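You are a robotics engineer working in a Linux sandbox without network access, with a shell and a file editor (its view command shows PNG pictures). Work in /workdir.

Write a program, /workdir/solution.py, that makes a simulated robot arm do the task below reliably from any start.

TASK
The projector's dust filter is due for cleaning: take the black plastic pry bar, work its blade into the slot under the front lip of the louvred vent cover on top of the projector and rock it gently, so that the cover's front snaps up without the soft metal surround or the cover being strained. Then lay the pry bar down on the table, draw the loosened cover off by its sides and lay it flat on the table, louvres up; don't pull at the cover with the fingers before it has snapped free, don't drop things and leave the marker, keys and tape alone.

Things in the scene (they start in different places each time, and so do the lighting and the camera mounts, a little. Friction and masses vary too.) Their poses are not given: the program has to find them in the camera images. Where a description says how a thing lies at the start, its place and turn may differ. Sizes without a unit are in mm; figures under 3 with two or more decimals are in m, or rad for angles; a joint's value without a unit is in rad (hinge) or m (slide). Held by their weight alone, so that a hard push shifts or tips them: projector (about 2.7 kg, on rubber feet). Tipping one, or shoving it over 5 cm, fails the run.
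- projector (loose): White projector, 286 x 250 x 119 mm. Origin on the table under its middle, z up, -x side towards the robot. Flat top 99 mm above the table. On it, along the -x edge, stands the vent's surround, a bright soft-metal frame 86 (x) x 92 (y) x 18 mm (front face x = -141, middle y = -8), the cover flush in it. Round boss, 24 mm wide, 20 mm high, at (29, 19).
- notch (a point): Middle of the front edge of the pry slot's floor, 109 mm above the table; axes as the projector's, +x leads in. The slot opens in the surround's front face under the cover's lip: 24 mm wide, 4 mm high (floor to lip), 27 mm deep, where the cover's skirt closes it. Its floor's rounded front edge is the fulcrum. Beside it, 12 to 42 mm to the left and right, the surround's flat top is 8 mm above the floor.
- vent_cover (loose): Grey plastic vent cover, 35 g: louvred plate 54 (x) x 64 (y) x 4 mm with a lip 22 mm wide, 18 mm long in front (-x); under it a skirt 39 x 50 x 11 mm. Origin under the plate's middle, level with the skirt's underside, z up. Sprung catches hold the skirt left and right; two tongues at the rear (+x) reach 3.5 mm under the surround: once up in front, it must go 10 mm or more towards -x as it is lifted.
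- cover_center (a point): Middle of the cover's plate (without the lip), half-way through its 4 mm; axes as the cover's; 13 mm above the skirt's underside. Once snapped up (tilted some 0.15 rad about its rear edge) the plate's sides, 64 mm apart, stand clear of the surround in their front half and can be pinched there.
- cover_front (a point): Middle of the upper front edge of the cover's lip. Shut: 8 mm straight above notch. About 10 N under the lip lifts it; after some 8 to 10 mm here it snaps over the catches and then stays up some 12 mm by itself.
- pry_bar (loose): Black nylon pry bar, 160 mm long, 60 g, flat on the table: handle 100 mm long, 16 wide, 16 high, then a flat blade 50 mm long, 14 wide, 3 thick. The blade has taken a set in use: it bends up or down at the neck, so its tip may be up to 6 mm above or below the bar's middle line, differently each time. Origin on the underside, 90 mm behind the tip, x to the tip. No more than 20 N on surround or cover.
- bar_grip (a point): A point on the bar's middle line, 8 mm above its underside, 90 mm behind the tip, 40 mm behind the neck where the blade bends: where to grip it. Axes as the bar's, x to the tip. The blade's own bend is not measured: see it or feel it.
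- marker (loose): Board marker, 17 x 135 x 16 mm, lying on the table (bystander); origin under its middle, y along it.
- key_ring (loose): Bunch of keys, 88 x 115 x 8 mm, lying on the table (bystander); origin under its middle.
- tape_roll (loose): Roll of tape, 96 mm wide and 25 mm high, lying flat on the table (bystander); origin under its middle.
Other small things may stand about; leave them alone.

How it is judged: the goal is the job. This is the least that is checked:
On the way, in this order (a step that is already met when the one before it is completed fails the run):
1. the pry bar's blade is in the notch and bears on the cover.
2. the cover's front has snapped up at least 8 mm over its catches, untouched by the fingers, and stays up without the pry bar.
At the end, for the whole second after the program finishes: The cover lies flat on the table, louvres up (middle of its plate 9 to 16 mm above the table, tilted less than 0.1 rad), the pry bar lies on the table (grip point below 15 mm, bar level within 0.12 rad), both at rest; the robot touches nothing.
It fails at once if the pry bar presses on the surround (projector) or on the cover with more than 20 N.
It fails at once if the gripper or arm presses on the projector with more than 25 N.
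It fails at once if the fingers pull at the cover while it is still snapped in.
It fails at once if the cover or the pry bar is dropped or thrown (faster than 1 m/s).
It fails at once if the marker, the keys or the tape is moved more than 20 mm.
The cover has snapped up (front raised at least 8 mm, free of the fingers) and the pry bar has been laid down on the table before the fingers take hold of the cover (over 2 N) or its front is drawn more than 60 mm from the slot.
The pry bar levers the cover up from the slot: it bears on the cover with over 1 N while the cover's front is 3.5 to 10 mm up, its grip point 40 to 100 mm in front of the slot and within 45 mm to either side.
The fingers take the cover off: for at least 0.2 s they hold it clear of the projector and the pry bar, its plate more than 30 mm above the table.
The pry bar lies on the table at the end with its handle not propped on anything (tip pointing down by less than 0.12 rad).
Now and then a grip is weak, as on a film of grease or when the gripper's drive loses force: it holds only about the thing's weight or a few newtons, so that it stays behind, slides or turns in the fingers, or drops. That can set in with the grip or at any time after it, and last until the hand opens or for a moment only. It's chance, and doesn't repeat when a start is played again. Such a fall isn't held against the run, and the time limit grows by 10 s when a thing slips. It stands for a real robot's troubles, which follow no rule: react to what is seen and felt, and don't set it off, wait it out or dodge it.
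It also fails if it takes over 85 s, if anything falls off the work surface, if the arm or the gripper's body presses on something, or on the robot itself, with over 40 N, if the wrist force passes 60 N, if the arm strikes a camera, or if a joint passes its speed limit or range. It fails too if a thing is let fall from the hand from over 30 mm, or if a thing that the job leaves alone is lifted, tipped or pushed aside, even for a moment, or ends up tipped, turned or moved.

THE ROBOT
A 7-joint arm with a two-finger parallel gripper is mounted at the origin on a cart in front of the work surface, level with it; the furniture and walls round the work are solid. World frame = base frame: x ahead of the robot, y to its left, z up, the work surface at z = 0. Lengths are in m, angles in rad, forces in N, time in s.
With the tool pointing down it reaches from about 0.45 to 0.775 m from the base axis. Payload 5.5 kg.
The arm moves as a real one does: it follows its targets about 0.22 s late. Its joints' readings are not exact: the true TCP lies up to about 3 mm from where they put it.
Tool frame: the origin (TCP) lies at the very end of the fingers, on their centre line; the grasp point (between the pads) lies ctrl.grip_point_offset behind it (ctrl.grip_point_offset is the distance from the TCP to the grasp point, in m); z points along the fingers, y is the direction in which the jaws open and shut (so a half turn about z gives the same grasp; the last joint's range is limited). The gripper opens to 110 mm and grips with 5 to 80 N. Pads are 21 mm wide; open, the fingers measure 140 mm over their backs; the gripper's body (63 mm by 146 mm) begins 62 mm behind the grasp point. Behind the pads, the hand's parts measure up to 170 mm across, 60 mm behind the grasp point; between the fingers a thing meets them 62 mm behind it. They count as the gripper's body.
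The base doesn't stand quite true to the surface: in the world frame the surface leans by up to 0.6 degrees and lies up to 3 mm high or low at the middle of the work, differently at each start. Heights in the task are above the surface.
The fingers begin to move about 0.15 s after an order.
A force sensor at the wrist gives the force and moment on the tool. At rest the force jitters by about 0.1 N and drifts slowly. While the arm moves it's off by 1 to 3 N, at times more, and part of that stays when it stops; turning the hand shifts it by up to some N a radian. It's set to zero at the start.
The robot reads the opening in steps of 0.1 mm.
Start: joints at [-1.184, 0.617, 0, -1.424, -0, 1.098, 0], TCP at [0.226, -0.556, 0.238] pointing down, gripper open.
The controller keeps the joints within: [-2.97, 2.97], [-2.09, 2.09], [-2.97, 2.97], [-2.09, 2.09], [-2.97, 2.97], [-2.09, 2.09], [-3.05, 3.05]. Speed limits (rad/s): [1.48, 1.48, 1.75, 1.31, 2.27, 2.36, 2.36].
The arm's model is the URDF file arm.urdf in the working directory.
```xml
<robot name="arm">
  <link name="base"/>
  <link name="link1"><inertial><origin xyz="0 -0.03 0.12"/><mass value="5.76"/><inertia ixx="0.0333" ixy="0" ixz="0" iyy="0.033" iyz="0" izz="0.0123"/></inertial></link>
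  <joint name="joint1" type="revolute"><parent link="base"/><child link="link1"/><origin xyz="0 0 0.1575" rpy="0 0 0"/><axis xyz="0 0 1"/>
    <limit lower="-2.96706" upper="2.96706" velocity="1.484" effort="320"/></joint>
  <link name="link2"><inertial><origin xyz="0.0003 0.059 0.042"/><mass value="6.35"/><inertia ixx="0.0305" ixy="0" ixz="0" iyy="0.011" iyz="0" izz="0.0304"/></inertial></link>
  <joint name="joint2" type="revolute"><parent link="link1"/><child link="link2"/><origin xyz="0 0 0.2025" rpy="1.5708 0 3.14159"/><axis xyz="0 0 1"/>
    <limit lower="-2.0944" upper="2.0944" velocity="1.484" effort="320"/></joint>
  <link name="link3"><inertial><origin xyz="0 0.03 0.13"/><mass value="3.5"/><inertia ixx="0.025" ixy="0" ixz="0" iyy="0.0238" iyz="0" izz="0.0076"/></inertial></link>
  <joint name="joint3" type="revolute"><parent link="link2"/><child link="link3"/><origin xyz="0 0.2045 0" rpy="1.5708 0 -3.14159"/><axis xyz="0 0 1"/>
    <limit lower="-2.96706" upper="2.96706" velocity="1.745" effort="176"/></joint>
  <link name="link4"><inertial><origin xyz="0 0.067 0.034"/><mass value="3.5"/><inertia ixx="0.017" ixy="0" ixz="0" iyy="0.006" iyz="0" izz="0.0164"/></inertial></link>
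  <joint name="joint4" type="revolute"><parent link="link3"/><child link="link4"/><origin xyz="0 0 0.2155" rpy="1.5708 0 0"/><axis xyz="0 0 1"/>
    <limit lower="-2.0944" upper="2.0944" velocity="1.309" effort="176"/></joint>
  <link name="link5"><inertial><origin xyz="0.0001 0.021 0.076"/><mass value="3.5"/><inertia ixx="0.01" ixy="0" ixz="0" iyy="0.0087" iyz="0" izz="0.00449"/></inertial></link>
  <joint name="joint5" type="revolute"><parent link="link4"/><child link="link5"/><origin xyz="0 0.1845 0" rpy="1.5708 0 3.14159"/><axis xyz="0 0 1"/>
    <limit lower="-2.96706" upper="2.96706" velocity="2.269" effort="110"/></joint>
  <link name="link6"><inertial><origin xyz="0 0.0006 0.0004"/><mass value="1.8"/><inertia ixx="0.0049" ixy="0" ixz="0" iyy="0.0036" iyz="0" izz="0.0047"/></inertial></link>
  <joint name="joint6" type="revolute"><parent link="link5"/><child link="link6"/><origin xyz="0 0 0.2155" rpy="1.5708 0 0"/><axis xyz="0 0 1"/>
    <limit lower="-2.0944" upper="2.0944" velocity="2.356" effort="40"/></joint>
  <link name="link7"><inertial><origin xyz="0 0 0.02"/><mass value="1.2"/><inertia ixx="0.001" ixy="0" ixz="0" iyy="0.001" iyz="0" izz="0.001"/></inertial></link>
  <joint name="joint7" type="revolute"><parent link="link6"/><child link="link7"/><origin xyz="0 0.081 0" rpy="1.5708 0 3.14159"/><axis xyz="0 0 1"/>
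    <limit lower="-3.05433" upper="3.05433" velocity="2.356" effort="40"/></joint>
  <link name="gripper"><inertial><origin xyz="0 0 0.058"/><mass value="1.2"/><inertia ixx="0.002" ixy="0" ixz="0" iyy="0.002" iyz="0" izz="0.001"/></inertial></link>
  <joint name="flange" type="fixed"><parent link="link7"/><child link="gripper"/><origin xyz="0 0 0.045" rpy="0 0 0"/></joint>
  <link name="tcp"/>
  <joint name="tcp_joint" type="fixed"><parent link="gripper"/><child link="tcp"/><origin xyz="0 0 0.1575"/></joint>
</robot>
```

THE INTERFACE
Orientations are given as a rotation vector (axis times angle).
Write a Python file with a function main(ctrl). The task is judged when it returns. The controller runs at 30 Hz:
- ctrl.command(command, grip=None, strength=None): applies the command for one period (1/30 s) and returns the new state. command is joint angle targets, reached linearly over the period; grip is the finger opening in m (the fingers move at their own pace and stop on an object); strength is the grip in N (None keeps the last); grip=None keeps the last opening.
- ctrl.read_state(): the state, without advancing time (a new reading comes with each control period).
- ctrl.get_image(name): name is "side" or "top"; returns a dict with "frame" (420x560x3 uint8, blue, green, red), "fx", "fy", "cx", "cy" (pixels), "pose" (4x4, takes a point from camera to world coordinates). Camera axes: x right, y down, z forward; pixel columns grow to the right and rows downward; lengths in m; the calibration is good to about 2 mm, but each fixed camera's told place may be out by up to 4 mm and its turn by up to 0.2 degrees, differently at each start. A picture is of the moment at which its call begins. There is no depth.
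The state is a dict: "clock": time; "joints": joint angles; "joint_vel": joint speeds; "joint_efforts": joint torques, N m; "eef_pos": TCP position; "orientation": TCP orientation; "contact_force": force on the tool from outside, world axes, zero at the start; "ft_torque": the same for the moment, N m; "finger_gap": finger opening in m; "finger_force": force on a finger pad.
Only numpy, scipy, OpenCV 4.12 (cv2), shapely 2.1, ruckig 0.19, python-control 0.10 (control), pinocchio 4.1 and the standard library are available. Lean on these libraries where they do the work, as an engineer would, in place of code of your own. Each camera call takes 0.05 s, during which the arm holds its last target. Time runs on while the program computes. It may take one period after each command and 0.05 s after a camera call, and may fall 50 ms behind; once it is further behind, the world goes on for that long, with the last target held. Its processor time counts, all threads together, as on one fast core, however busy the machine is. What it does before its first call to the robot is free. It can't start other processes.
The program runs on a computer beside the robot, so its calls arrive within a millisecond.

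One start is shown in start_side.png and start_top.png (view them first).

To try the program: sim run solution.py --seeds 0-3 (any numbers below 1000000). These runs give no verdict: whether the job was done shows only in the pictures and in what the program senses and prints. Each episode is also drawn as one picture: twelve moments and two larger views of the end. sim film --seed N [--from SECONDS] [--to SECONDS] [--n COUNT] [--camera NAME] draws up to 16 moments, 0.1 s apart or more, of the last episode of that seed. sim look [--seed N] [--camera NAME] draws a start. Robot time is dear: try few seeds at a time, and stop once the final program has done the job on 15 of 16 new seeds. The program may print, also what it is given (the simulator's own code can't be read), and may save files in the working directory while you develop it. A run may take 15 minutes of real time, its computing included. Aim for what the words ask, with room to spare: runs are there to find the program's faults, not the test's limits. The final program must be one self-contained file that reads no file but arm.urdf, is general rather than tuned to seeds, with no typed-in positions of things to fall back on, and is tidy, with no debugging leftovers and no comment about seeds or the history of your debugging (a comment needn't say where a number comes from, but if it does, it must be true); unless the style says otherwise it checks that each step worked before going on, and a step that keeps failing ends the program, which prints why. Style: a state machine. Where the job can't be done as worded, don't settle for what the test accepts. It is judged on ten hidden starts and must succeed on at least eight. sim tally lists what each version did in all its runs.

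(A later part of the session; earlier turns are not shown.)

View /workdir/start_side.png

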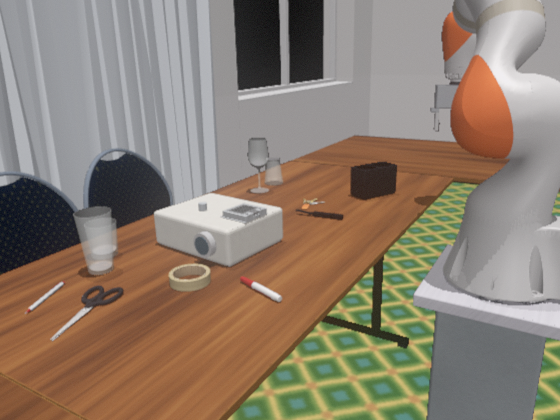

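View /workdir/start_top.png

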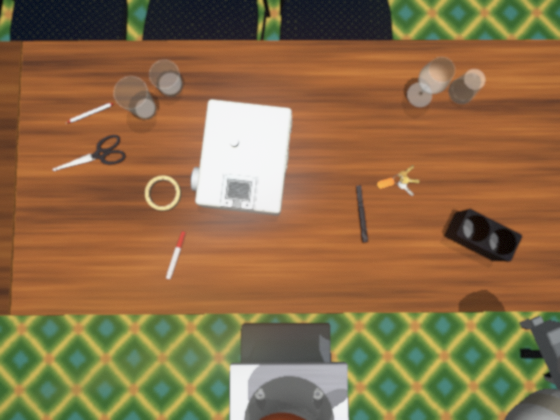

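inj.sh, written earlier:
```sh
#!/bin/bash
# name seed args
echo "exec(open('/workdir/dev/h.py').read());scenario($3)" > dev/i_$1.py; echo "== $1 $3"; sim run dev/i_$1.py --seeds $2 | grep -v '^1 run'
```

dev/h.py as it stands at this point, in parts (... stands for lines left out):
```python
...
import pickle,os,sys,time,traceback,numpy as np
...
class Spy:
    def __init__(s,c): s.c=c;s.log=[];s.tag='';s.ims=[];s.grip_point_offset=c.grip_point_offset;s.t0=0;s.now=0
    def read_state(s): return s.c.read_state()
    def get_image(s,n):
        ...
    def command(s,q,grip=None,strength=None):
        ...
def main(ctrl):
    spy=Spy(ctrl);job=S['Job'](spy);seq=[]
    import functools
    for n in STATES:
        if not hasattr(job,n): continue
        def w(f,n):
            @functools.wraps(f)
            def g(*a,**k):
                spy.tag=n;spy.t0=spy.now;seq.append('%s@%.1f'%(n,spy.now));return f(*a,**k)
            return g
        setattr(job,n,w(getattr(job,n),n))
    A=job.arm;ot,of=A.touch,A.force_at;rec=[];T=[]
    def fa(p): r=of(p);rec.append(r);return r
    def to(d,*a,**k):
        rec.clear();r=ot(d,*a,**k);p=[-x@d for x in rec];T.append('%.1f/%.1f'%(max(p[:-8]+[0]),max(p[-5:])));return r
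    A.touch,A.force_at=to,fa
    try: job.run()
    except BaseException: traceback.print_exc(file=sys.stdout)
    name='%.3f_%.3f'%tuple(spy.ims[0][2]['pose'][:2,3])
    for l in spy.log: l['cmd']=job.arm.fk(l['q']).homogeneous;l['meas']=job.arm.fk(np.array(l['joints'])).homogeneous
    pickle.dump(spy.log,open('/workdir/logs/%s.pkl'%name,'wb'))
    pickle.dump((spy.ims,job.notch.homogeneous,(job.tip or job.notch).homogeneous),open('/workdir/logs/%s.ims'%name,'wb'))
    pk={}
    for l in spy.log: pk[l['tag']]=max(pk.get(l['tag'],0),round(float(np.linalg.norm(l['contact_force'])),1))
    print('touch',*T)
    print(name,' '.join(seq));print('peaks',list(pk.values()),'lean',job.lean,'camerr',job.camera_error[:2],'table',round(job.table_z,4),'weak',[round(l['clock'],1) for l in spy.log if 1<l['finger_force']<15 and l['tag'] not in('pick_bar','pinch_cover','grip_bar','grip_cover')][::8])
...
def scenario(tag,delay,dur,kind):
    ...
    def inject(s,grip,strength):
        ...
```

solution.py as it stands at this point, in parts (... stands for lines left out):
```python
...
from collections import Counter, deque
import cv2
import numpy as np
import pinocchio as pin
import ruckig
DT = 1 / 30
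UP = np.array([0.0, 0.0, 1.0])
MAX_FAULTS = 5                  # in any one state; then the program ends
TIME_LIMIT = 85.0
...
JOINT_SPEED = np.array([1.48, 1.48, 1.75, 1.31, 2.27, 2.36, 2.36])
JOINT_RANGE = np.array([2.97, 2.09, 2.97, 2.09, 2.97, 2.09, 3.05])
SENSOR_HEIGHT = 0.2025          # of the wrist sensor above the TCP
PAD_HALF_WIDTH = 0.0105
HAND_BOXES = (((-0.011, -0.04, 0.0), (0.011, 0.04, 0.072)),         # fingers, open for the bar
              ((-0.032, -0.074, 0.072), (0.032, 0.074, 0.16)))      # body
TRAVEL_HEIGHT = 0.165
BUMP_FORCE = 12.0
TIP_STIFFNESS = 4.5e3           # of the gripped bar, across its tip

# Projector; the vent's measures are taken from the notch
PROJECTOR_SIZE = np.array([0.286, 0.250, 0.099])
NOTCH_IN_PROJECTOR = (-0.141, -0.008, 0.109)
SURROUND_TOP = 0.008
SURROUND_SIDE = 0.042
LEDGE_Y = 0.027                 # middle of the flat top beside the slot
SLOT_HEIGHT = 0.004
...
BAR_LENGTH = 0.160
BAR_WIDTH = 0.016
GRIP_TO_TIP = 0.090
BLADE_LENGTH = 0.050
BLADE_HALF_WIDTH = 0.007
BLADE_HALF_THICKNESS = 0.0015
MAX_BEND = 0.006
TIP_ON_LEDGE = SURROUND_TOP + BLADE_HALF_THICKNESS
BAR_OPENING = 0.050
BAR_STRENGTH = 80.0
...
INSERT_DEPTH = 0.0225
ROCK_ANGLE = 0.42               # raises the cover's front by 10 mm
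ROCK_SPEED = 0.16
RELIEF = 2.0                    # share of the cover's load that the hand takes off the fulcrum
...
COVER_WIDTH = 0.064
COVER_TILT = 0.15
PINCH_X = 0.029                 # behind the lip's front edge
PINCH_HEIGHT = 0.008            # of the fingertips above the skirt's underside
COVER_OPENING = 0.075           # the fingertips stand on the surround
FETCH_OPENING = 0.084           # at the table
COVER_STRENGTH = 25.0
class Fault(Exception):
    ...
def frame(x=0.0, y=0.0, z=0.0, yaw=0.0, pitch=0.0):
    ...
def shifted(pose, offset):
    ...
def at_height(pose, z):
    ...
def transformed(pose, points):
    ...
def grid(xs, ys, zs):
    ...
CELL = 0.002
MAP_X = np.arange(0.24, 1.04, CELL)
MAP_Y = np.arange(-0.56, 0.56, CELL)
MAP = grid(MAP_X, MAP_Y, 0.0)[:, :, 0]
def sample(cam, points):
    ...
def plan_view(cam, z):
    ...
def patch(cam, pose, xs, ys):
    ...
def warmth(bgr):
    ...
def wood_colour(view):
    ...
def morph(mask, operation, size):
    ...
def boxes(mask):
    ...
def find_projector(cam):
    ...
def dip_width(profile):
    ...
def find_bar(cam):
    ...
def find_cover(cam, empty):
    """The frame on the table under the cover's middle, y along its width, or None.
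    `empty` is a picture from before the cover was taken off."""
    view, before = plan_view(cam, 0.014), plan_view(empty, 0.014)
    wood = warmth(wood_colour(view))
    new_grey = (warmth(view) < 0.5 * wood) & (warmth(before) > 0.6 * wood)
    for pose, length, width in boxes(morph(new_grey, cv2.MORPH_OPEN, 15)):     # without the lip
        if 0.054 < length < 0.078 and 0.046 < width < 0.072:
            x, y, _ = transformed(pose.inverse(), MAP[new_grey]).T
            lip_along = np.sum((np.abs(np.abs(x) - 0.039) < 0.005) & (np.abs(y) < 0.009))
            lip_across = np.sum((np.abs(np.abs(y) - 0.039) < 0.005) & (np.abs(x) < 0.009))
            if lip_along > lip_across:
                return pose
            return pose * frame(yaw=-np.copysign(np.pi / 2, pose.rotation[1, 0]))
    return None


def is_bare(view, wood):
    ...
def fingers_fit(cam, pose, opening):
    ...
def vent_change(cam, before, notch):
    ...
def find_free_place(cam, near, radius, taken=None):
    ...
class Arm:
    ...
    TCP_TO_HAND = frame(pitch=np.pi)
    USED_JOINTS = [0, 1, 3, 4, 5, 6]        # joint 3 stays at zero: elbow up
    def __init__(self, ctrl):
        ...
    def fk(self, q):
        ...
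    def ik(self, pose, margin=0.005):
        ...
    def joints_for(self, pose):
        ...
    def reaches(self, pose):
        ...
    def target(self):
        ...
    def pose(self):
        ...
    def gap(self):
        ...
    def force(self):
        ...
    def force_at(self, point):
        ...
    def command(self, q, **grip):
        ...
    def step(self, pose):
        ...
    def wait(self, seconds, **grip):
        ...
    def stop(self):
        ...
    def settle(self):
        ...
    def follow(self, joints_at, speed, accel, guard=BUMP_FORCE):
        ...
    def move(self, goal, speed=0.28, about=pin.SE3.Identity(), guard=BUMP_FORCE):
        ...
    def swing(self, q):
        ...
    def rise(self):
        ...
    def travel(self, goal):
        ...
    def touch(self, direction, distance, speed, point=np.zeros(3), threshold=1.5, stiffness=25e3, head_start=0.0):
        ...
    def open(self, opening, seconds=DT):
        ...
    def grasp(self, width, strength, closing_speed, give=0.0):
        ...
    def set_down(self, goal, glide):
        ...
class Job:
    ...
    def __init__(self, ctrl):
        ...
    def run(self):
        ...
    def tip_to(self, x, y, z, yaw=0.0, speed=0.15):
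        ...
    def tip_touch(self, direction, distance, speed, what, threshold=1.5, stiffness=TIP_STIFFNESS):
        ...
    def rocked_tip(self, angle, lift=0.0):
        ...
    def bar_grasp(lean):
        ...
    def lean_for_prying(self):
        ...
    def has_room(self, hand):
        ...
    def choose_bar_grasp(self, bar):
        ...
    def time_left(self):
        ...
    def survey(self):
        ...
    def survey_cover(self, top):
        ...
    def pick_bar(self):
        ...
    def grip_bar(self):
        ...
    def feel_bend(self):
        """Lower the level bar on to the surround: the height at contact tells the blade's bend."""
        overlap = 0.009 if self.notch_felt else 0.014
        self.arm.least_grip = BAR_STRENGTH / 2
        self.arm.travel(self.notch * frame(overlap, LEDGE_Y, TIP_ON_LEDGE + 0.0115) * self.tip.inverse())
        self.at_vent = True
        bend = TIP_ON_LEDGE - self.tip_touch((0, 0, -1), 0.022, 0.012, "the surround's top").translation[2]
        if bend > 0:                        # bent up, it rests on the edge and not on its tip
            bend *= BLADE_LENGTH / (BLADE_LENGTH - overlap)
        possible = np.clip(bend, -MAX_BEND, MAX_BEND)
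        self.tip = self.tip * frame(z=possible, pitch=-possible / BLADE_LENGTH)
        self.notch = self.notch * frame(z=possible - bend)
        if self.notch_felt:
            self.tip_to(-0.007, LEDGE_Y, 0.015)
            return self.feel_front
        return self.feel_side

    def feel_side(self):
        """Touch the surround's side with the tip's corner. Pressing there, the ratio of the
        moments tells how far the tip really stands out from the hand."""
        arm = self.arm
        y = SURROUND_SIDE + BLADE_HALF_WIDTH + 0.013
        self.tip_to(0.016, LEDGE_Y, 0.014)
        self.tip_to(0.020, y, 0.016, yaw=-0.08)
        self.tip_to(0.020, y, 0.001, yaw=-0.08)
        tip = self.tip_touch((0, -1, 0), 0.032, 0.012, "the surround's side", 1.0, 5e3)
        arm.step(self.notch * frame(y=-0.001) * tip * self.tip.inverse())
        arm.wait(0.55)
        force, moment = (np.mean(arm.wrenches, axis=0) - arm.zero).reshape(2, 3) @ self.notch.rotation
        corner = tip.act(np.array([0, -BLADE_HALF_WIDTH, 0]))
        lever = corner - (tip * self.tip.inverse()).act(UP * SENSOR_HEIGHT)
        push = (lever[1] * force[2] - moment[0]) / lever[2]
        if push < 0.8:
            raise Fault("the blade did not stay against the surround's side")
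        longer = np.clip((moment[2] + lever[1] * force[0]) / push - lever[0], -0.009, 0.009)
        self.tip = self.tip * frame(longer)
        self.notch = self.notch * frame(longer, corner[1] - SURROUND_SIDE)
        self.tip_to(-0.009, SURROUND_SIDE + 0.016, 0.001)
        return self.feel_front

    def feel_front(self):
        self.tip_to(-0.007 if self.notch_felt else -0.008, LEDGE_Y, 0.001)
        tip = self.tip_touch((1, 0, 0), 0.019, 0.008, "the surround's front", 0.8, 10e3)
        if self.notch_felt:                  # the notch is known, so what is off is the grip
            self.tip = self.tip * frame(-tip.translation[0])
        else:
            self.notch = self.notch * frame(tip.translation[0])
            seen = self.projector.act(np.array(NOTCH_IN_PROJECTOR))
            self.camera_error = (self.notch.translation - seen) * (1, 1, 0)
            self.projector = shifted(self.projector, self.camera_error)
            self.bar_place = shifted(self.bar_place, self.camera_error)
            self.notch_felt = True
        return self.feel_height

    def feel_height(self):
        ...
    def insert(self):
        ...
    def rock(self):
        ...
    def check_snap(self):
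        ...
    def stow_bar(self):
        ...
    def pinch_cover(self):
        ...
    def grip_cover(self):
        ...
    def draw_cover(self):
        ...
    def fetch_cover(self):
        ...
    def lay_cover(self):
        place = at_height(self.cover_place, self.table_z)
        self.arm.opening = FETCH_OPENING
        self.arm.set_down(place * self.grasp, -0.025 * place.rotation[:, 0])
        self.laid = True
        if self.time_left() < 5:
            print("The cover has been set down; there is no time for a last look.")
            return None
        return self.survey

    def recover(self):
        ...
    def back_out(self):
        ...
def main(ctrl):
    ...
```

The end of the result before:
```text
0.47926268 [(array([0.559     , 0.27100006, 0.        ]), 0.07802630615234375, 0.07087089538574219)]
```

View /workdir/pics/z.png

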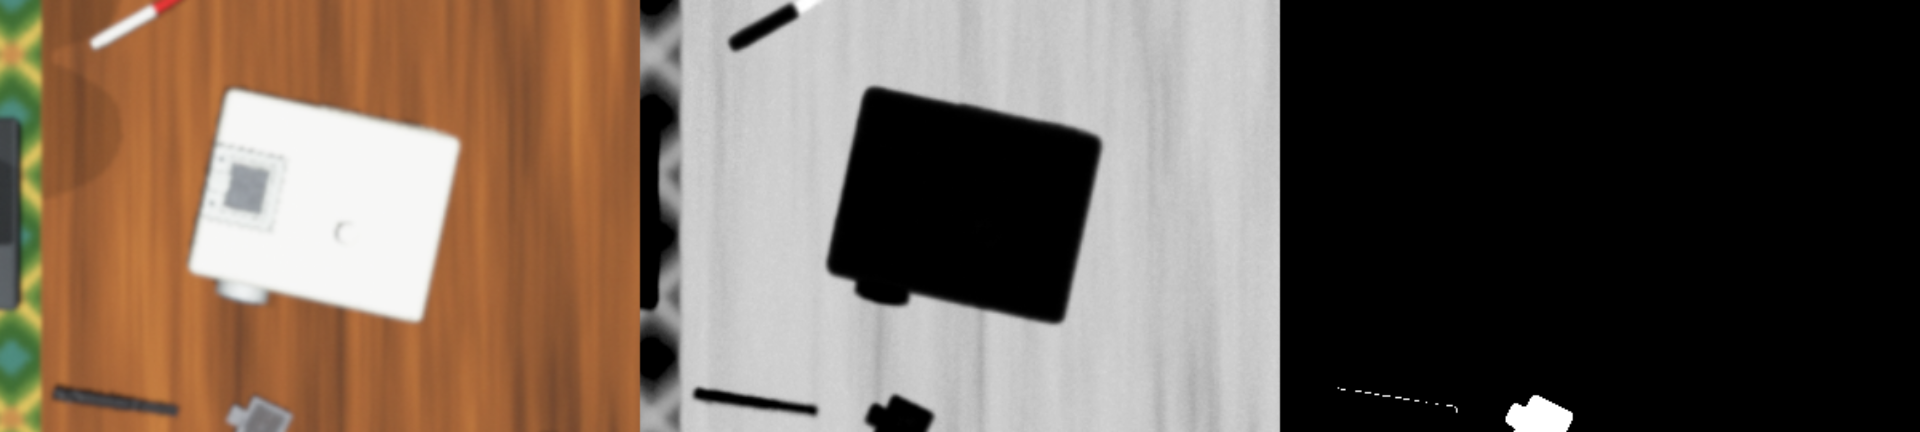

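```bash
cd /workdir; python3 - <<'E'
s=open('solution.py').read()
def rep(a,b):
    global s
    assert s.count(a)==1,a
    s=s.replace(a,b)
rep("cv2.MORPH_OPEN, 15)):     # without the lip","cv2.MORPH_OPEN, 21)):     # without the lip")
rep("if 0.054 < length < 0.078 and 0.046 < width < 0.072:","if 0.054 < length < 0.085 and 0.046 < width < 0.078:")
rep('''-0.009, 0.009)
        self.tip = self.tip * frame(longer)
        self.notch = self.notch * frame(longer, corner[1] - SURROUND_SIDE)
        self.tip_to(-0.009, SURROUND_SIDE + 0.016, 0.001)
''','''-0.012, 0.012)
        self.tip = self.tip * frame(longer)

        # One camera error shifts both things: `longer` is its part along the bar as it was seen.
        sideways = corner[1] - SURROUND_SIDE
        along = self.thing.rotation[:, 0] @ self.notch.rotation
        self.notch = self.notch * frame((longer - sideways * along[1]) / max(along[0], 0.7), sideways)
        self.tip_to(-0.009, SURROUND_SIDE + 0.016, 0.001)
''')
rep("self.tip_to(-0.007 if self.notch_felt else -0.008, LEDGE_Y, 0.001)","self.tip_to(-0.008, LEDGE_Y, 0.001)")
rep("self.tip_to(-0.007, LEDGE_Y, 0.015)","self.tip_to(-0.008, LEDGE_Y, 0.015)")
rep("place = at_height(self.cover_place, self.table_z)","place = at_height(shifted(self.cover_place, self.camera_error), self.table_z)")
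open('solution.py','w').write(s)
s=open('dev/h.py').read()
s=s.replace("    try: job.run()","""    tt=job.tip_touch
    def tt2(d,*a,**k):
        r=tt(d,*a,**k)
        if d[0]: print('front residual mm',round(r.translation[0]*1e3,1))
        return r
    job.tip_touch=tt2
    try: job.run()""")
open('dev/h.py','w').write(s)
E
python3 - <<'E'
import sys;sys.path.insert(0,'.')
from solution import *
import pickle,glob
for f in glob.glob('logs/*.ims'):
    t=[i[2] for i in pickle.load(open(f,'rb'))[0] if i[1]=='top'];c=find_cover(t[-1],t[0])
    v,b=plan_view(t[-1],.014),plan_view(t[0],.014);w=warmth(wood_colour(v));g=(warmth(v)<.5*w)&(warmth(b)>.6*w)
    print(f,None if c is None else round(np.arctan2(*c.rotation[1::-1,0])-np.arctan2(*c.translation[1::-1]),2),[(round(l,3),round(x,3)) for p,l,x in boxes(morph(g,cv2.MORPH_OPEN,21))], find_bar(t[-1]) is not None)
E
sed -n '425,900p' solution.py
```

```text
logs/0.441_-0.004.ims 0.01 [(0.071, 0.069)] True
logs/0.438_0.018.ims -0.04 [(0.068, 0.066)] True
logs/0.434_0.010.ims -1.64 [(0.069, 0.067)] True
logs/0.456_-0.010.ims None [] False
logs/0.457_0.011.ims 0.03 [(0.069, 0.067)] True
logs/0.434_0.014.ims 0.01 [(0.069, 0.066)] True
logs/0.474_0.013.ims None [] True
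logs/0.448_0.001.ims -0.05 [(0.071, 0.067)] True
logs/0.469_-0.007.ims 0.01 [(0.069, 0.067)] True
logs/0.472_0.013.ims -0.02 [(0.069, 0.066)] True
logs/0.460_0.016.ims -0.07 [(0.07, 0.066)] True
logs/0.444_-0.004.ims 0.02 [(0.071, 0.067)] True
logs/0.429_0.028.ims -0.03 [(0.069, 0.067)] True
logs/0.431_0.010.ims 0.03 [(0.071, 0.067)] True
logs/0.466_-0.003.ims -0.02 [(0.07, 0.069)] True
logs/0.460_0.003.ims None [] True
logs/0.443_0.010.ims 0.99 [(0.07, 0.066)] True
logs/0.438_-0.001.ims -0.1 [(0.068, 0.066)] True
                         grip=max(opening, 0.0), strength=strength)
        self.wait(0.15, grip=0.0)
        if abs(self.gap - width) > 0.0018:
            raise Fault(f"the fingers closed to {self.gap * 1e3:.0f} mm on a thing {width * 1e3:.0f} mm wide")
        self.held_width = width

    def set_down(self, goal, glide):
        """Lay the held thing on the table and let go; `goal` is where the hand should end.
        The slanting approach drags a thing flat that has swung down between the fingers.
        Returns how far above the goal the thing came to rest."""
        away = self.target.translation - goal.translation
        if np.linalg.norm(away[:2]) > 0.04:
            self.travel(shifted(goal, 0.06 * UP - glide))
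        elif away[2] > 0.06:
            self.move(shifted(goal, 0.06 * UP - glide))
        self.move(shifted(goal, 0.011 * UP), 0.09, guard=22.0)
        hand = self.touch(-UP, 0.019, 0.005, head_start=0.007)
        if hand is not None and hand.translation[2] > goal.translation[2] + 0.004:
            self.wait(0.3, strength=6.0)    # it is askew: let it turn in a loose grip
            hand = self.touch(-UP, 0.02, 0.008, threshold=5.0)
        if hand is None:
            raise Fault("the table was not felt")
        self.step(hand)
        self.open(self.opening, 0.35)
        self.rise()
        return hand.translation[2] - goal.translation[2]


# ------------------------------------------------------------------------------------- job

class Job:
    """survey > pick_bar > grip_bar > feel_bend > feel_side > feel_front > feel_height > insert >
    rock > check_snap > stow_bar > pinch_cover > grip_cover > draw_cover > lay_cover > survey.
    After a fault, `recover` frees the hand and `survey` works out what is left to do."""

    def __init__(self, ctrl):
        self.ctrl = ctrl
        self.arm = Arm(ctrl)
        self.first_top = self.first_side = None
        self.projector = self.notch = self.bar_place = self.cover_place = None
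        self.camera_error = np.zeros(3)     # the notch as felt, less the notch as seen
        self.table_z = 0.0
        self.lean = None                    # of the hand towards the bar's tip, for prying
        self.thing = None                   # the frame under the thing that is to be picked up
        self.grasp = None                   # the hand in that frame
        self.last_grip = None               # the hand's pose and the state that closed the fingers
        self.tip = None                     # the blade's tip in the hand frame
        self.at_vent = False                # the held thing is in the vent or close to it
        self.in_doubt = False               # there has been a fault since the last survey
        self.bar_stowed = True
        self.notch_felt = self.rocked = self.snapped = self.pinched = self.laid = False
        self.quitting = False

    def run(self):
        state, faults = self.survey, Counter()
        while state:
            try:
                state = state()
            except Fault as fault:
                print(f"{state.__name__}: {fault}")
                faults[state.__name__] += 1
                if self.quitting:
                    return
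                if faults[state.__name__] >= MAX_FAULTS:
                    print(f"Giving up: {state.__name__} keeps failing.")
                    self.quitting = True
                state = self.recover

    # Helpers

    def tip_to(self, x, y, z, yaw=0.0, speed=0.15):
        self.arm.move(self.notch * frame(x, y, z, yaw), speed, about=self.tip)

    def tip_touch(self, direction, distance, speed, what, threshold=1.5, stiffness=TIP_STIFFNESS):
        """The tip's pose in the notch's frame on contact."""
        hand = self.arm.touch(self.notch.rotation @ np.array(direction, float), distance, speed,
                              self.tip.translation, threshold, stiffness)
        if hand is None:
            raise Fault(f"the blade did not feel {what}")
        return self.notch.actInv(hand * self.tip)

    def rocked_tip(self, angle, lift=0.0):
        """The tip's pose with the blade in the slot, rocked about the floor's front edge."""
        return (self.notch * frame(0.001, 0, lift, pitch=-angle)
                * frame(INSERT_DEPTH - 0.001, 0, BLADE_HALF_THICKNESS))

    @staticmethod
    def bar_grasp(lean):
        """The hand in the bar's frame, the fingers' lower corner a millimetre above the table."""
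        return frame(z=PAD_HALF_WIDTH * abs(np.sin(lean)) + 0.001, pitch=lean)

    def lean_for_prying(self):
        """The least lean with which the elbow's range allows the rocking, whatever the bend."""
        tip = frame(GRIP_TO_TIP + 0.008, 0, BAR_WIDTH / 2 - MAX_BEND, pitch=MAX_BEND / BLADE_LENGTH)
        for lean in np.arange(0.15, 0.7, 0.05):
            if all(self.arm.ik(self.rocked_tip(a) * tip.inverse() * self.bar_grasp(lean), margin=0.02) is not None
                   for a in (0.0, ROCK_ANGLE)):
                return lean
        raise Fault("the vent is out of reach")

    def has_room(self, hand):
        """Whether the hand can reach a pose at the table and stay clear of the projector."""
        points = np.vstack([grid(*np.linspace(low, high, 12).T).reshape(-1, 3) for low, high in HAND_BOXES])
        local = transformed(self.projector.actInv(hand), points) - UP * PROJECTOR_SIZE[2] / 2
        outside = np.maximum(np.abs(local) - PROJECTOR_SIZE / 2, 0)
        margin = 0.004 if self.notch_felt else 0.013
        return np.linalg.norm(outside, axis=1).min() > margin and self.arm.reaches(hand)

    def choose_bar_grasp(self, bar):
        """The grasp for prying if there is room for it, else one that will do to move the bar."""
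        leans = np.r_[self.lean, np.arange(self.lean - 0.1, -0.35, -0.1), self.lean + 0.15]
        for back in (0.0, 0.025, 0.045, 0.06, -0.018):
            for lean in leans:
                grasp = frame(-back) * self.bar_grasp(lean)
                if self.has_room(bar * grasp):
                    return grasp
        return None

    def time_left(self):
        return TIME_LIMIT - self.arm.state["clock"]

    # States

    def survey(self):
        """Look with the arm out of the way, and choose what to do next."""
        if self.first_top is not None:
            self.arm.swing(self.arm.home)
            self.arm.wait(0.3)
        if self.quitting:
            return None
        self.in_doubt = False
        top, side = self.ctrl.get_image("top"), self.ctrl.get_image("side")
        if self.pinched:
            return self.survey_cover(top)
        if self.rocked and not self.snapped:
            self.snapped = vent_change(side, self.first_side, self.notch) > 12
        bar = find_bar(top)
        if bar is None and not self.snapped:
            raise Fault("the pry bar does not lie flat, and the hand cannot turn it over")
        if self.first_top is None:
            self.projector = find_projector(top)
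            self.notch = self.projector * frame(*NOTCH_IN_PROJECTOR)
            self.lean = self.lean_for_prying()
            roomy = self.has_room(bar * self.bar_grasp(self.lean))
            self.bar_place = bar if roomy else find_free_place(top, bar.translation, 0.10)
            self.first_top, self.first_side = top, side
        self.cover_place = find_free_place(top, self.notch.translation, 0.07, taken=self.bar_place)
        if self.snapped and (self.bar_stowed or bar is None):
            return self.pinch_cover
        self.thing = shifted(bar, self.camera_error)
        self.grasp = self.choose_bar_grasp(self.thing)
        if self.grasp is not None:
            return self.pick_bar
        if self.snapped:
            return self.pinch_cover
        raise Fault("there is no room to grip the pry bar")

    def survey_cover(self, top):
        """The rest of the survey, once the fingers have had hold of the cover."""
        cover = find_cover(top, self.first_top)
        if cover is None:
            if self.laid:
                raise Fault("the cover is not to be seen lying flat on the table")
            return self.pinch_cover
        if self.laid:
            find_bar(top)
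            print("Done: the cover and the pry bar lie on the table.")
            return None
        self.thing = shifted(cover, self.camera_error)
        if self.time_left() > 18 and fingers_fit(top, cover, FETCH_OPENING) and self.has_room(self.thing):
            return self.fetch_cover
        print("The cover fell on the table and is left there; which side is up has not been checked.")
        return None

    def pick_bar(self):
        """Feel the table with the open fingers, and grip the bar just above it."""
        arm = self.arm
        arm.open(BAR_OPENING)
        arm.travel(shifted(self.thing * self.grasp, 0.0095 * UP))
        hand = arm.touch(-UP, 0.022, 0.009)
        if hand is None:
            raise Fault("the fingers did not feel the table")
        hand = shifted(hand, 0.001 * UP)
        self.table_z = (hand * self.grasp.inverse()).translation[2]
        arm.step(hand)
        return self.grip_bar

    def grip_bar(self):
        self.last_grip = self.arm.target, self.grip_bar
        self.arm.grasp(BAR_WIDTH, BAR_STRENGTH, 0.09)
        self.bar_stowed = False
        if self.snapped or not self.grasp.isApprox(self.bar_grasp(self.lean)):
            return self.stow_bar
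        self.tip = self.grasp.actInv(frame(GRIP_TO_TIP, 0, BAR_WIDTH / 2))
        self.notch = at_height(self.notch, self.table_z + NOTCH_IN_PROJECTOR[2])
        return self.feel_bend

    def feel_bend(self):
        """Lower the level bar on to the surround: the height at contact tells the blade's bend."""
        overlap = 0.009 if self.notch_felt else 0.014
        self.arm.least_grip = BAR_STRENGTH / 2
        self.arm.travel(self.notch * frame(overlap, LEDGE_Y, TIP_ON_LEDGE + 0.0115) * self.tip.inverse())
        self.at_vent = True
        bend = TIP_ON_LEDGE - self.tip_touch((0, 0, -1), 0.022, 0.012, "the surround's top").translation[2]
        if bend > 0:                        # bent up, it rests on the edge and not on its tip
            bend *= BLADE_LENGTH / (BLADE_LENGTH - overlap)
        possible = np.clip(bend, -MAX_BEND, MAX_BEND)
        self.tip = self.tip * frame(z=possible, pitch=-possible / BLADE_LENGTH)
        self.notch = self.notch * frame(z=possible - bend)
        if self.notch_felt:
            self.tip_to(-0.008, LEDGE_Y, 0.015)
            return self.feel_front
        return self.feel_side

    def feel_side(self):
        """Touch the surround's side with the tip's corner. Pressing there, the ratio of the
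        moments tells how far the tip really stands out from the hand."""
        arm = self.arm
        y = SURROUND_SIDE + BLADE_HALF_WIDTH + 0.013
        self.tip_to(0.016, LEDGE_Y, 0.014)
        self.tip_to(0.020, y, 0.016, yaw=-0.08)
        self.tip_to(0.020, y, 0.001, yaw=-0.08)
        tip = self.tip_touch((0, -1, 0), 0.032, 0.012, "the surround's side", 1.0, 5e3)
        arm.step(self.notch * frame(y=-0.001) * tip * self.tip.inverse())
        arm.wait(0.55)
        force, moment = (np.mean(arm.wrenches, axis=0) - arm.zero).reshape(2, 3) @ self.notch.rotation
        corner = tip.act(np.array([0, -BLADE_HALF_WIDTH, 0]))
        lever = corner - (tip * self.tip.inverse()).act(UP * SENSOR_HEIGHT)
        push = (lever[1] * force[2] - moment[0]) / lever[2]
        if push < 0.8:
            raise Fault("the blade did not stay against the surround's side")
        longer = np.clip((moment[2] + lever[1] * force[0]) / push - lever[0], -0.012, 0.012)
        self.tip = self.tip * frame(longer)

        # One camera error shifts both things: `longer` is its part along the bar as it was seen.
        sideways = corner[1] - SURROUND_SIDE
        along = self.thing.rotation[:, 0] @ self.notch.rotation
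        self.notch = self.notch * frame((longer - sideways * along[1]) / max(along[0], 0.7), sideways)
        self.tip_to(-0.009, SURROUND_SIDE + 0.016, 0.001)
        return self.feel_front

    def feel_front(self):
        self.tip_to(-0.008, LEDGE_Y, 0.001)
        tip = self.tip_touch((1, 0, 0), 0.019, 0.008, "the surround's front", 0.8, 10e3)
        if self.notch_felt:                  # the notch is known, so what is off is the grip
            self.tip = self.tip * frame(-tip.translation[0])
        else:
            self.notch = self.notch * frame(tip.translation[0])
            seen = self.projector.act(np.array(NOTCH_IN_PROJECTOR))
            self.camera_error = (self.notch.translation - seen) * (1, 1, 0)
            self.projector = shifted(self.projector, self.camera_error)
            self.bar_place = shifted(self.bar_place, self.camera_error)
            self.notch_felt = True
        return self.feel_height

    def feel_height(self):
        """With the blade level, take the exact height beside the slot."""
        self.tip_to(-0.003, LEDGE_Y, TIP_ON_LEDGE + 0.005)
        self.tip_to(0.005, LEDGE_Y, TIP_ON_LEDGE + 0.0035)
        tip = self.tip_touch((0, 0, -1), 0.007, 0.006, "the surround's top")
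        self.notch = self.notch * frame(z=tip.translation[2] - TIP_ON_LEDGE)
        return self.insert

    def insert(self):
        """Slide the blade into the slot, giving way up and down."""
        arm = self.arm
        x, z = -0.003, SLOT_HEIGHT / 2 - 0.0002
        self.tip_to(-0.005, LEDGE_Y / 2, 0.013)
        self.tip_to(x, 0, z)
        arm.settle()
        while x < INSERT_DEPTH:
            force = arm.force_at(self.tip.translation) @ self.notch.rotation
            if force[0] < -4.5:
                raise Fault("the blade does not go into the slot")
            x += (0.006 if x < 0.0025 else 0.016) * DT
            z += 0.0004 * force[2] * DT
            arm.step(self.notch * frame(min(x, INSERT_DEPTH), 0, z) * self.tip.inverse())
        arm.wait(0.15)
        return self.rock

    def rock(self):
        """Lever the cover up about the floor's front edge, and bring the bar level again.
        The hand rises or sinks so that the fulcrum bears a little less than the tip does."""
        arm = self.arm
        self.rocked = True
        lift = 0.0
        for angle in np.arange(0, ROCK_ANGLE, ROCK_SPEED * DT):
            if np.linalg.norm(arm.force) > 11:
                raise Fault("the cover resists too much")
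            lift += 0.00035 * (arm.force[2] + RELIEF) * DT
            arm.step(self.rocked_tip(angle, lift) * self.tip.inverse())
        arm.wait(0.2)
        for share in np.linspace(1, 0, 24):
            if arm.force[2] > 6:
                raise Fault("the bar has turned in the fingers")
            height = share * lift + (1 - share) * 0.0025
            arm.step(self.rocked_tip(share * ROCK_ANGLE, height) * self.tip.inverse())
        return self.check_snap

    def check_snap(self):
        """The blade must find the slot's floor where it was, and then rise without meeting the lip."""
        self.tip_to(0.008, 0, 0.0035)
        floor = self.tip_touch((0, 0, -1), 0.0045, 0.007, "the slot's floor")
        if abs(floor.translation[2] - BLADE_HALF_THICKNESS) > 0.0015:
            raise Fault("the bar has turned in the fingers")
        if self.arm.touch(UP, 0.004, 0.016, self.tip.translation, 2.5, TIP_STIFFNESS) is not None:
            raise Fault("the cover has not snapped up")
        self.snapped = True
        self.arm.least_grip = 0.0
        self.tip_to(-0.02, 0, 0.008)
        self.at_vent = False
        return self.stow_bar

    def stow_bar(self):
        place = at_height(self.bar_place, self.table_z)
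        excess = self.arm.set_down(place * self.grasp, 0.03 * place.rotation[:, 0])
        self.bar_stowed = True
        if self.in_doubt or abs(excess) > 0.002:
            return self.survey
        if self.snapped:
            return self.pinch_cover
        self.thing, self.grasp = self.bar_place, self.bar_grasp(self.lean)     # it was moved for a better grip
        return self.pick_bar

    def pinch_cover(self):
        """Feel the surround with the open fingers and close them just above it, where they
        would pass over a shut cover."""
        arm = self.arm
        arm.open(COVER_OPENING)
        arm.travel(self.notch * frame(PINCH_X, 0, SURROUND_TOP + 0.014))
        arm.move(self.notch * frame(PINCH_X, 0, SURROUND_TOP + 0.0055), 0.04)
        hand = arm.touch(-UP, 0.011, 0.004)
        if hand is None:
            raise Fault("the fingers did not feel the surround")
        arm.step(shifted(hand, 0.0006 * UP))
        arm.wait(0.15)
        return self.grip_cover

    def grip_cover(self):
        self.last_grip = self.arm.target, self.grip_cover
        try:
            self.arm.grasp(COVER_WIDTH, COVER_STRENGTH, 0.02, give=0.0005)
        except Fault:
            if not self.pinched:            # it is not up after all: pry again
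                self.snapped = self.rocked = False
            raise
        self.pinched = self.at_vent = True
        return self.draw_cover

    def draw_cover(self):
        """Forwards to free the tongues, up until the skirt clears the surround, then away."""
        arm = self.arm
        start, offset = arm.target, np.zeros(3)
        tongues_free = False
        while offset[2] < 0.018:
            arm.least_grip = 0.0 if tongues_free else COVER_STRENGTH / 2    # it can still be let go and gripped anew
            force = arm.force @ self.notch.rotation
            if np.linalg.norm(force) > 12:
                raise Fault("the cover is stuck")
            tongues_free = tongues_free or offset[0] < -0.005 or force[0] > 4
            velocity = (-7, 0, 4) if not tongues_free else (-2, 0, 11) if offset[2] < 0.011 else (-12, 0, 14)
            offset += (0.001 * np.array(velocity) + 0.0003 * force) * DT
            arm.step(shifted(start, self.notch.rotation @ offset))
        arm.move(arm.target * frame(-0.005, 0, 0.02), 0.06)
        self.at_vent = False
        self.grasp = frame(z=PINCH_HEIGHT, pitch=-COVER_TILT)
        return self.lay_cover

    def fetch_cover(self):
        """Pick up a cover that has fallen on the table, to lay it down properly. If it lies
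        louvres down, the fingers meet only its narrower skirt and the grasp fails."""
        arm = self.arm
        arm.open(FETCH_OPENING)
        arm.travel(at_height(self.thing, 0.025))
        arm.move(at_height(self.thing, self.table_z + 0.01), 0.03)
        hand = arm.touch(-UP, 0.02, 0.006)
        if hand is None:
            raise Fault("the fingers did not feel the table")
        self.grasp = frame(z=PINCH_HEIGHT)
        arm.move(hand * self.grasp)
        arm.grasp(COVER_WIDTH, COVER_STRENGTH, 0.04)
        return self.lay_cover

    def lay_cover(self):
        place = at_height(shifted(self.cover_place, self.camera_error), self.table_z)
        self.arm.opening = FETCH_OPENING
        self.arm.set_down(place * self.grasp, -0.025 * place.rotation[:, 0])
        self.laid = True
        if self.time_left() < 5:
            print("The cover has been set down; there is no time for a last look.")
            return None
        return self.survey

    def recover(self):
        """Grip anew if that will do; else get clear of the projector and empty the hand."""
        arm = self.arm
        arm.least_grip = 0.0
        if self.at_vent:
            arm.stop()
        else:
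            arm.wait(0.25)                  # coast, so as not to shake a weakly held thing loose
        if arm.held_width and not self.quitting:
            pose, grip_state = self.last_grip
            if np.linalg.norm(arm.target.translation - pose.translation) < 0.008:
                arm.move(pose, 0.02)        # it has hardly moved: put it back and grip it anew
                arm.open(arm.opening, 0.45)
                return grip_state
        self.in_doubt = True
        if arm.held_width == BAR_WIDTH:
            if self.at_vent:
                self.back_out()
            return self.stow_bar
        if arm.held_width == COVER_WIDTH and not self.at_vent:
            return self.lay_cover
        self.at_vent = False
        arm.open(arm.opening, 0.5)
        return self.survey

    def back_out(self):
        """Draw the bar straight back from the vent, giving way up and down."""
        arm = self.arm
        start, offset = arm.target, np.zeros(3)
        distance = self.notch.actInv(start * self.tip).translation[0] + 0.015
        while offset[0] > -distance:
            offset += np.array([-0.03, 0, 0.0004 * arm.force[2]]) * DT
            arm.step(shifted(start, self.notch.rotation @ offset))
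        self.at_vent = False


def main(ctrl):
    Job(ctrl).run()
```

```bash
cd /workdir; python3 - <<'E'
s=open('solution.py').read()
def rep(a,b):
    global s
    assert s.count(a)==1,a
    s=s.replace(a,b)
rep('''            if np.linalg.norm(arm.target.translation - pose.translation) < 0.008:
                arm.move(pose, 0.02)        # it has hardly moved: put it back and grip it anew
''','''            if np.linalg.norm(arm.target.translation - pose.translation) < 0.008:
                # It has hardly moved: put it back, loosely held in case it slid, and grip it anew.
                arm.wait(0.2, strength=LOOSE_STRENGTH)
                arm.move(pose, 0.02, guard=20.0)
''')
rep("self.wait(0.3, strength=6.0)    # it is askew: let it turn in a loose grip","self.wait(0.3, strength=LOOSE_STRENGTH)     # it is askew: let it turn in the fingers")
rep("BUMP_FORCE = 12.0\n","BUMP_FORCE = 12.0\nLOOSE_STRENGTH = 6.0            # a grip in which a thing can slide and turn\n")
rep("if self.notch_felt:                  # the","if self.notch_felt:                 # the")
rep('''            arm.least_grip = 0.0 if tongues_free else COVER_STRENGTH / 2    # it can still be let go and gripped anew
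''','''            # Until the tongues are out, a weak grip can be let go and renewed.
            arm.least_grip = 0.0 if tongues_free else COVER_STRENGTH / 2
''')
rep('''            velocity = (-7, 0, 4) if not tongues_free else (-2, 0, 11) if offset[2] < 0.011 else (-12, 0, 14)
            offset += (0.001 * np.array(velocity) + 0.0003 * force) * DT
''','''            if not tongues_free:
                velocity = (-0.007, 0, 0.004)
            elif offset[2] < 0.011:
                velocity = (-0.002, 0, 0.011)
            else:
                velocity = (-0.012, 0, 0.014)
            offset += (velocity + 0.0003 * force) * DT
''')
open('solution.py','w').write(s)
E
(dev/inj.sh A 10 "'rock',.5,.4,'drive'" >A.txt &
dev/inj.sh B 15 "'lay_cover',2.3,.3,'drop'" >B.txt &
dev/inj.sh C 16 "'feel_height',.3,.3,'drop'" >C.txt &
dev/inj.sh D 17 "'rock',.6,.9,'grease'" >D.txt & wait); cat A.txt B.txt C.txt D.txt
```

```text
== A 'rock',.5,.4,'drive'
seed 10: ran (82.92 s, 0.08 s of it while the program computed)
  peaks (forces smoothed over 0.04 s; joint_speed as a share of its limit): {'wrist_N': 14.75, 'joint_speed': 0.62}
  printed:
    front residual mm 3.2
    INJECT rock drive 22.6
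    rock: the grip has gone weak
    front residual mm 3.1
    draw_cover: the grip has gone weak
    The cover has been set down; there is no time for a last look.
    touch 0.6/16.2 0.6/3.6 0.0/3.1 0.1/5.7 0.5/2.5 0.4/11.7 0.5/13.6 0.3/3.6 0.1/5.0 0.2/2.3 0.3/3.4 1.0/1.1 0.4/12.5 0.6/7.9 0.2/4.4
    0.460_0.003 survey@0.0 pick_bar@0.0 grip_bar@4.2 feel_bend@4.9 feel_side@9.4 feel_front@13.9 feel_height@16.7 insert@18.7 rock@22.1 recover@22.7 stow_bar@24.2 survey@31.6 pick_bar@32.9 grip_bar@37.1 feel_bend@37.8 feel_front@42.7 feel_height@45.3 insert@47.2 rock@50.7 check_snap@54.3 stow_bar@57.0 pinch_cover@64.3 grip_cover@69.0 draw_cover@70.0 recover@70.7 grip_cover@72.0 draw_cover@73.0 lay_cover@75.4
    peaks [16.4, 1.4, 4.2, 3.4, 5.6, 2.1, 2.0, 2.1, 9.1, 11.9, 4.3, 3.3, 8.2, 5.4, 3.2, 4.2] lean 0.30000000000000004 camerr [ 0.0036 -0.0059] table 0.0003 weak [22.7, 22.9, 70.8, 71.1, 71.4]
seed 10 drawn, picture: /workdir/pics/film_48_10.png
== B 'lay_cover',2.3,.3,'drop'
seed 15: ran (67.81 s, 0.14 s of it while the program computed)
  peaks (forces smoothed over 0.04 s; joint_speed as a share of its limit): {'wrist_N': 18.78, 'joint_speed': 0.7}
  printed:
    front residual mm 3.0
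    INJECT lay_cover drop 46.6
    lay_cover: the thing slipped out of the fingers
    Done: the cover and the pry bar lie on the table.
    touch 0.5/15.3 0.6/3.5 0.0/3.2 0.3/5.3 0.3/2.3 0.2/2.9 0.4/0.4 0.0/19.1 0.1/6.9 0.5/21.9 0.8/15.4
    0.437_-0.015 survey@0.0 pick_bar@0.0 grip_bar@5.0 feel_bend@5.8 feel_side@10.4 feel_front@14.9 feel_height@17.6 insert@19.6 rock@23.1 check_snap@26.7 stow_bar@29.3 pinch_cover@36.8 grip_cover@40.8 draw_cover@41.8 lay_cover@44.3 recover@47.1 survey@47.9 fetch_cover@51.0 lay_cover@57.9 survey@64.1
    peaks [15.6, 2.4, 4.2, 3.0, 5.9, 2.4, 1.3, 3.0, 3.0, 19.9, 8.1, 5.4, 3.4, 15.6, 1.6, 5.3, 22.4] lean 0.15 camerr [ 0.0004 -0.0048] table -0.0055 weak [56.6]
seed 15 drawn, picture: /workdir/pics/film_46_15.png
== C 'feel_height',.3,.3,'drop'
seed 16: ran (69.96 s, 0.06 s of it while the program computed)
  peaks (forces smoothed over 0.04 s; joint_speed as a share of its limit): {'wrist_N': 13.59, 'joint_speed': 0.7}
  printed:
    front residual mm 2.7
    INJECT feel_height drop 16.8
    feel_height: the grip has gone weak
    recover: the thing slipped out of the fingers
    front residual mm 2.8
    Done: the cover and the pry bar lie on the table.
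    touch 0.8/12.9 0.8/4.1 0.1/3.4 0.0/4.5 0.7/13.4 0.5/4.1 0.1/5.2 0.3/2.3 0.2/2.8 0.6/0.8 0.4/15.8 0.3/9.2 0.8/2.2
    0.439_0.012 survey@0.0 pick_bar@0.0 grip_bar@4.2 feel_bend@4.9 feel_side@9.9 feel_front@13.9 feel_height@16.5 recover@17.1 recover@17.3 survey@18.0 pick_bar@20.8 grip_bar@26.0 feel_bend@26.7 feel_front@31.3 feel_height@33.8 insert@35.8 rock@39.3 check_snap@42.9 stow_bar@45.5 pinch_cover@52.4 grip_cover@56.9 draw_cover@57.8 lay_cover@60.4 survey@66.7
    peaks [13.3, 1.7, 4.1, 3.3, 5.3, 2.0, 1.3, 5.0, 2.2, 5.1, 2.3, 15.4, 9.8, 0.4, 1.4, 3.1] lean 0.40000000000000013 camerr [-0.0016  0.0024] table 0.0014 weak []
seed 16 drawn, picture: /workdir/pics/film_45_16.png
== D 'rock',.6,.9,'grease'
seed 17: ran (53.99 s, 0.06 s of it while the program computed)
  peaks (forces smoothed over 0.04 s; joint_speed as a share of its limit): {'wrist_N': 13.61, 'joint_speed': 0.7}
  printed:
    front residual mm 0.4
    INJECT rock grease 22.9
    Done: the cover and the pry bar lie on the table.
    touch 0.2/15.8 0.5/4.5 0.1/2.9 0.1/5.1 0.6/3.3 0.2/2.9 0.4/0.7 0.6/16.2 0.7/7.7 0.5/6.1 2.3/6.6
    0.456_0.008 survey@0.0 pick_bar@0.0 grip_bar@4.6 feel_bend@5.3 feel_side@10.0 feel_front@14.3 feel_height@16.7 insert@18.8 rock@22.3 check_snap@25.9 stow_bar@28.6 pinch_cover@35.9 grip_cover@39.7 draw_cover@40.7 lay_cover@43.2 survey@50.5
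    peaks [16.4, 2.2, 4.2, 3.2, 5.3, 3.2, 1.3, 3.9, 2.9, 16.3, 8.1, 3.8, 2.2, 6.9, 4.3] lean 0.15 camerr [ 0.0128 -0.0053] table -0.0024 weak [48.0, 48.3, 48.6, 48.8, 49.1]
seed 17 drawn, picture: /workdir/pics/film_47_17.png
```

```bash
cd /workdir; sim run solution.py --seeds 200-207
```

```text
seed 200: ran (54.03 s)
  peaks (forces smoothed over 0.04 s; joint_speed as a share of its limit): {'wrist_N': 16.1, 'joint_speed': 0.7}
  printed:
    Done: the cover and the pry bar lie on the table.
seed 201: ran (67.36 s, 0.06 s of it while the program computed)
  peaks (forces smoothed over 0.04 s; joint_speed as a share of its limit): {'wrist_N': 15.36, 'joint_speed': 0.7}
  printed:
    Done: the cover and the pry bar lie on the table.
seed 202: ran (54.72 s, 0.05 s of it while the program computed)
  peaks (forces smoothed over 0.04 s; joint_speed as a share of its limit): {'wrist_N': 10.19, 'joint_speed': 0.7}
  printed:
    Done: the cover and the pry bar lie on the table.
seed 203: ran (55.02 s, 0.05 s of it while the program computed)
  peaks (forces smoothed over 0.04 s; joint_speed as a share of its limit): {'wrist_N': 7.77, 'joint_speed': 0.7}
  printed:
    Done: the cover and the pry bar lie on the table.
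seed 204: ran (53.77 s)
  peaks (forces smoothed over 0.04 s; joint_speed as a share of its limit): {'wrist_N': 24.31, 'joint_speed': 0.7}
  printed:
    Done: the cover and the pry bar lie on the table.
seed 205: ran (54.57 s)
  peaks (forces smoothed over 0.04 s; joint_speed as a share of its limit): {'wrist_N': 23.2, 'joint_speed': 0.7}
  printed:
    Done: the cover and the pry bar lie on the table.
seed 206: ran (55.53 s)
  peaks (forces smoothed over 0.04 s; joint_speed as a share of its limit): {'wrist_N': 10.22, 'joint_speed': 0.7}
  printed:
    Done: the cover and the pry bar lie on the table.
seed 207: ran (56.93 s)
  peaks (forces smoothed over 0.04 s; joint_speed as a share of its limit): {'wrist_N': 9.45, 'joint_speed': 0.7}
  printed:
    draw_cover: the grip has gone weak
    Done: the cover and the pry bar lie on the table.
seed 200 drawn, picture: /workdir/pics/film_56_200.png
seed 201 drawn, picture: /workdir/pics/film_56_201.png
seed 202 drawn, picture: /workdir/pics/film_56_202.png
seed 203 drawn, picture: /workdir/pics/film_56_203.png
seed 204 drawn, picture: /workdir/pics/film_56_204.png
seed 205 drawn, picture: /workdir/pics/film_56_205.png
seed 206 drawn, picture: /workdir/pics/film_56_206.png
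seed 207 drawn, picture: /workdir/pics/film_56_207.png
8 run
```

```bash
cd /workdir; mkdir -p keep; cp pics/film_*_20?.png keep/; sim run dev/h.py --seeds 204-205
```

View /workdir/pics/film_56_201.png

```text
seed 204: ran (53.82 s, 0.05 s of it while the program computed)
  peaks (forces smoothed over 0.04 s; joint_speed as a share of its limit): {'wrist_N': 24.31, 'joint_speed': 0.7}
  printed:
    front residual mm 5.1
    Done: the cover and the pry bar lie on the table.
    touch 0.3/27.6 0.5/4.2 0.1/4.0 0.1/4.2 0.4/3.0 0.1/3.0 0.6/0.2 0.4/26.4 0.4/8.3 0.8/2.9
    0.432_-0.008 survey@0.0 pick_bar@0.0 grip_bar@4.5 feel_bend@5.2 feel_side@9.9 feel_front@13.9 feel_height@16.8 insert@18.9 rock@22.3 check_snap@26.0 stow_bar@28.6 pinch_cover@35.8 grip_cover@40.1 draw_cover@41.1 lay_cover@43.6 survey@50.1
    peaks [28.1, 1.4, 3.8, 3.9, 4.5, 2.5, 1.9, 3.6, 2.7, 26.2, 9.1, 0.8, 1.4, 2.7, 5.0] lean 0.15 camerr [-0.0027  0.0005] table 0.0006 weak []
seed 205: ran (54.57 s)
  peaks (forces smoothed over 0.04 s; joint_speed as a share of its limit): {'wrist_N': 23.2, 'joint_speed': 0.7}
  printed:
    front residual mm 5.6
    Done: the cover and the pry bar lie on the table.
    touch 0.4/22.7 0.4/4.6 0.1/3.3 0.2/4.3 0.6/3.0 0.5/2.9 0.1/0.4 0.6/27.4 0.4/6.3 0.2/2.5
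    0.435_-0.004 survey@0.0 pick_bar@0.0 grip_bar@5.4 feel_bend@6.1 feel_side@10.4 feel_front@14.7 feel_height@17.6 insert@19.7 rock@23.2 check_snap@26.8 stow_bar@29.4 pinch_cover@36.2 grip_cover@40.7 draw_cover@41.7 lay_cover@44.2 survey@51.1
    peaks [23.4, 1.5, 4.8, 3.2, 3.9, 2.7, 1.6, 5.3, 2.8, 27.2, 7.0, 6.3, 4.3, 2.9, 5.6] lean 0.15 camerr [ 0.0033 -0.0041] table -0.0008 weak []
seed 204 drawn, picture: /workdir/pics/film_58_204.png
seed 205 drawn, picture: /workdir/pics/film_58_205.png
2 run
```

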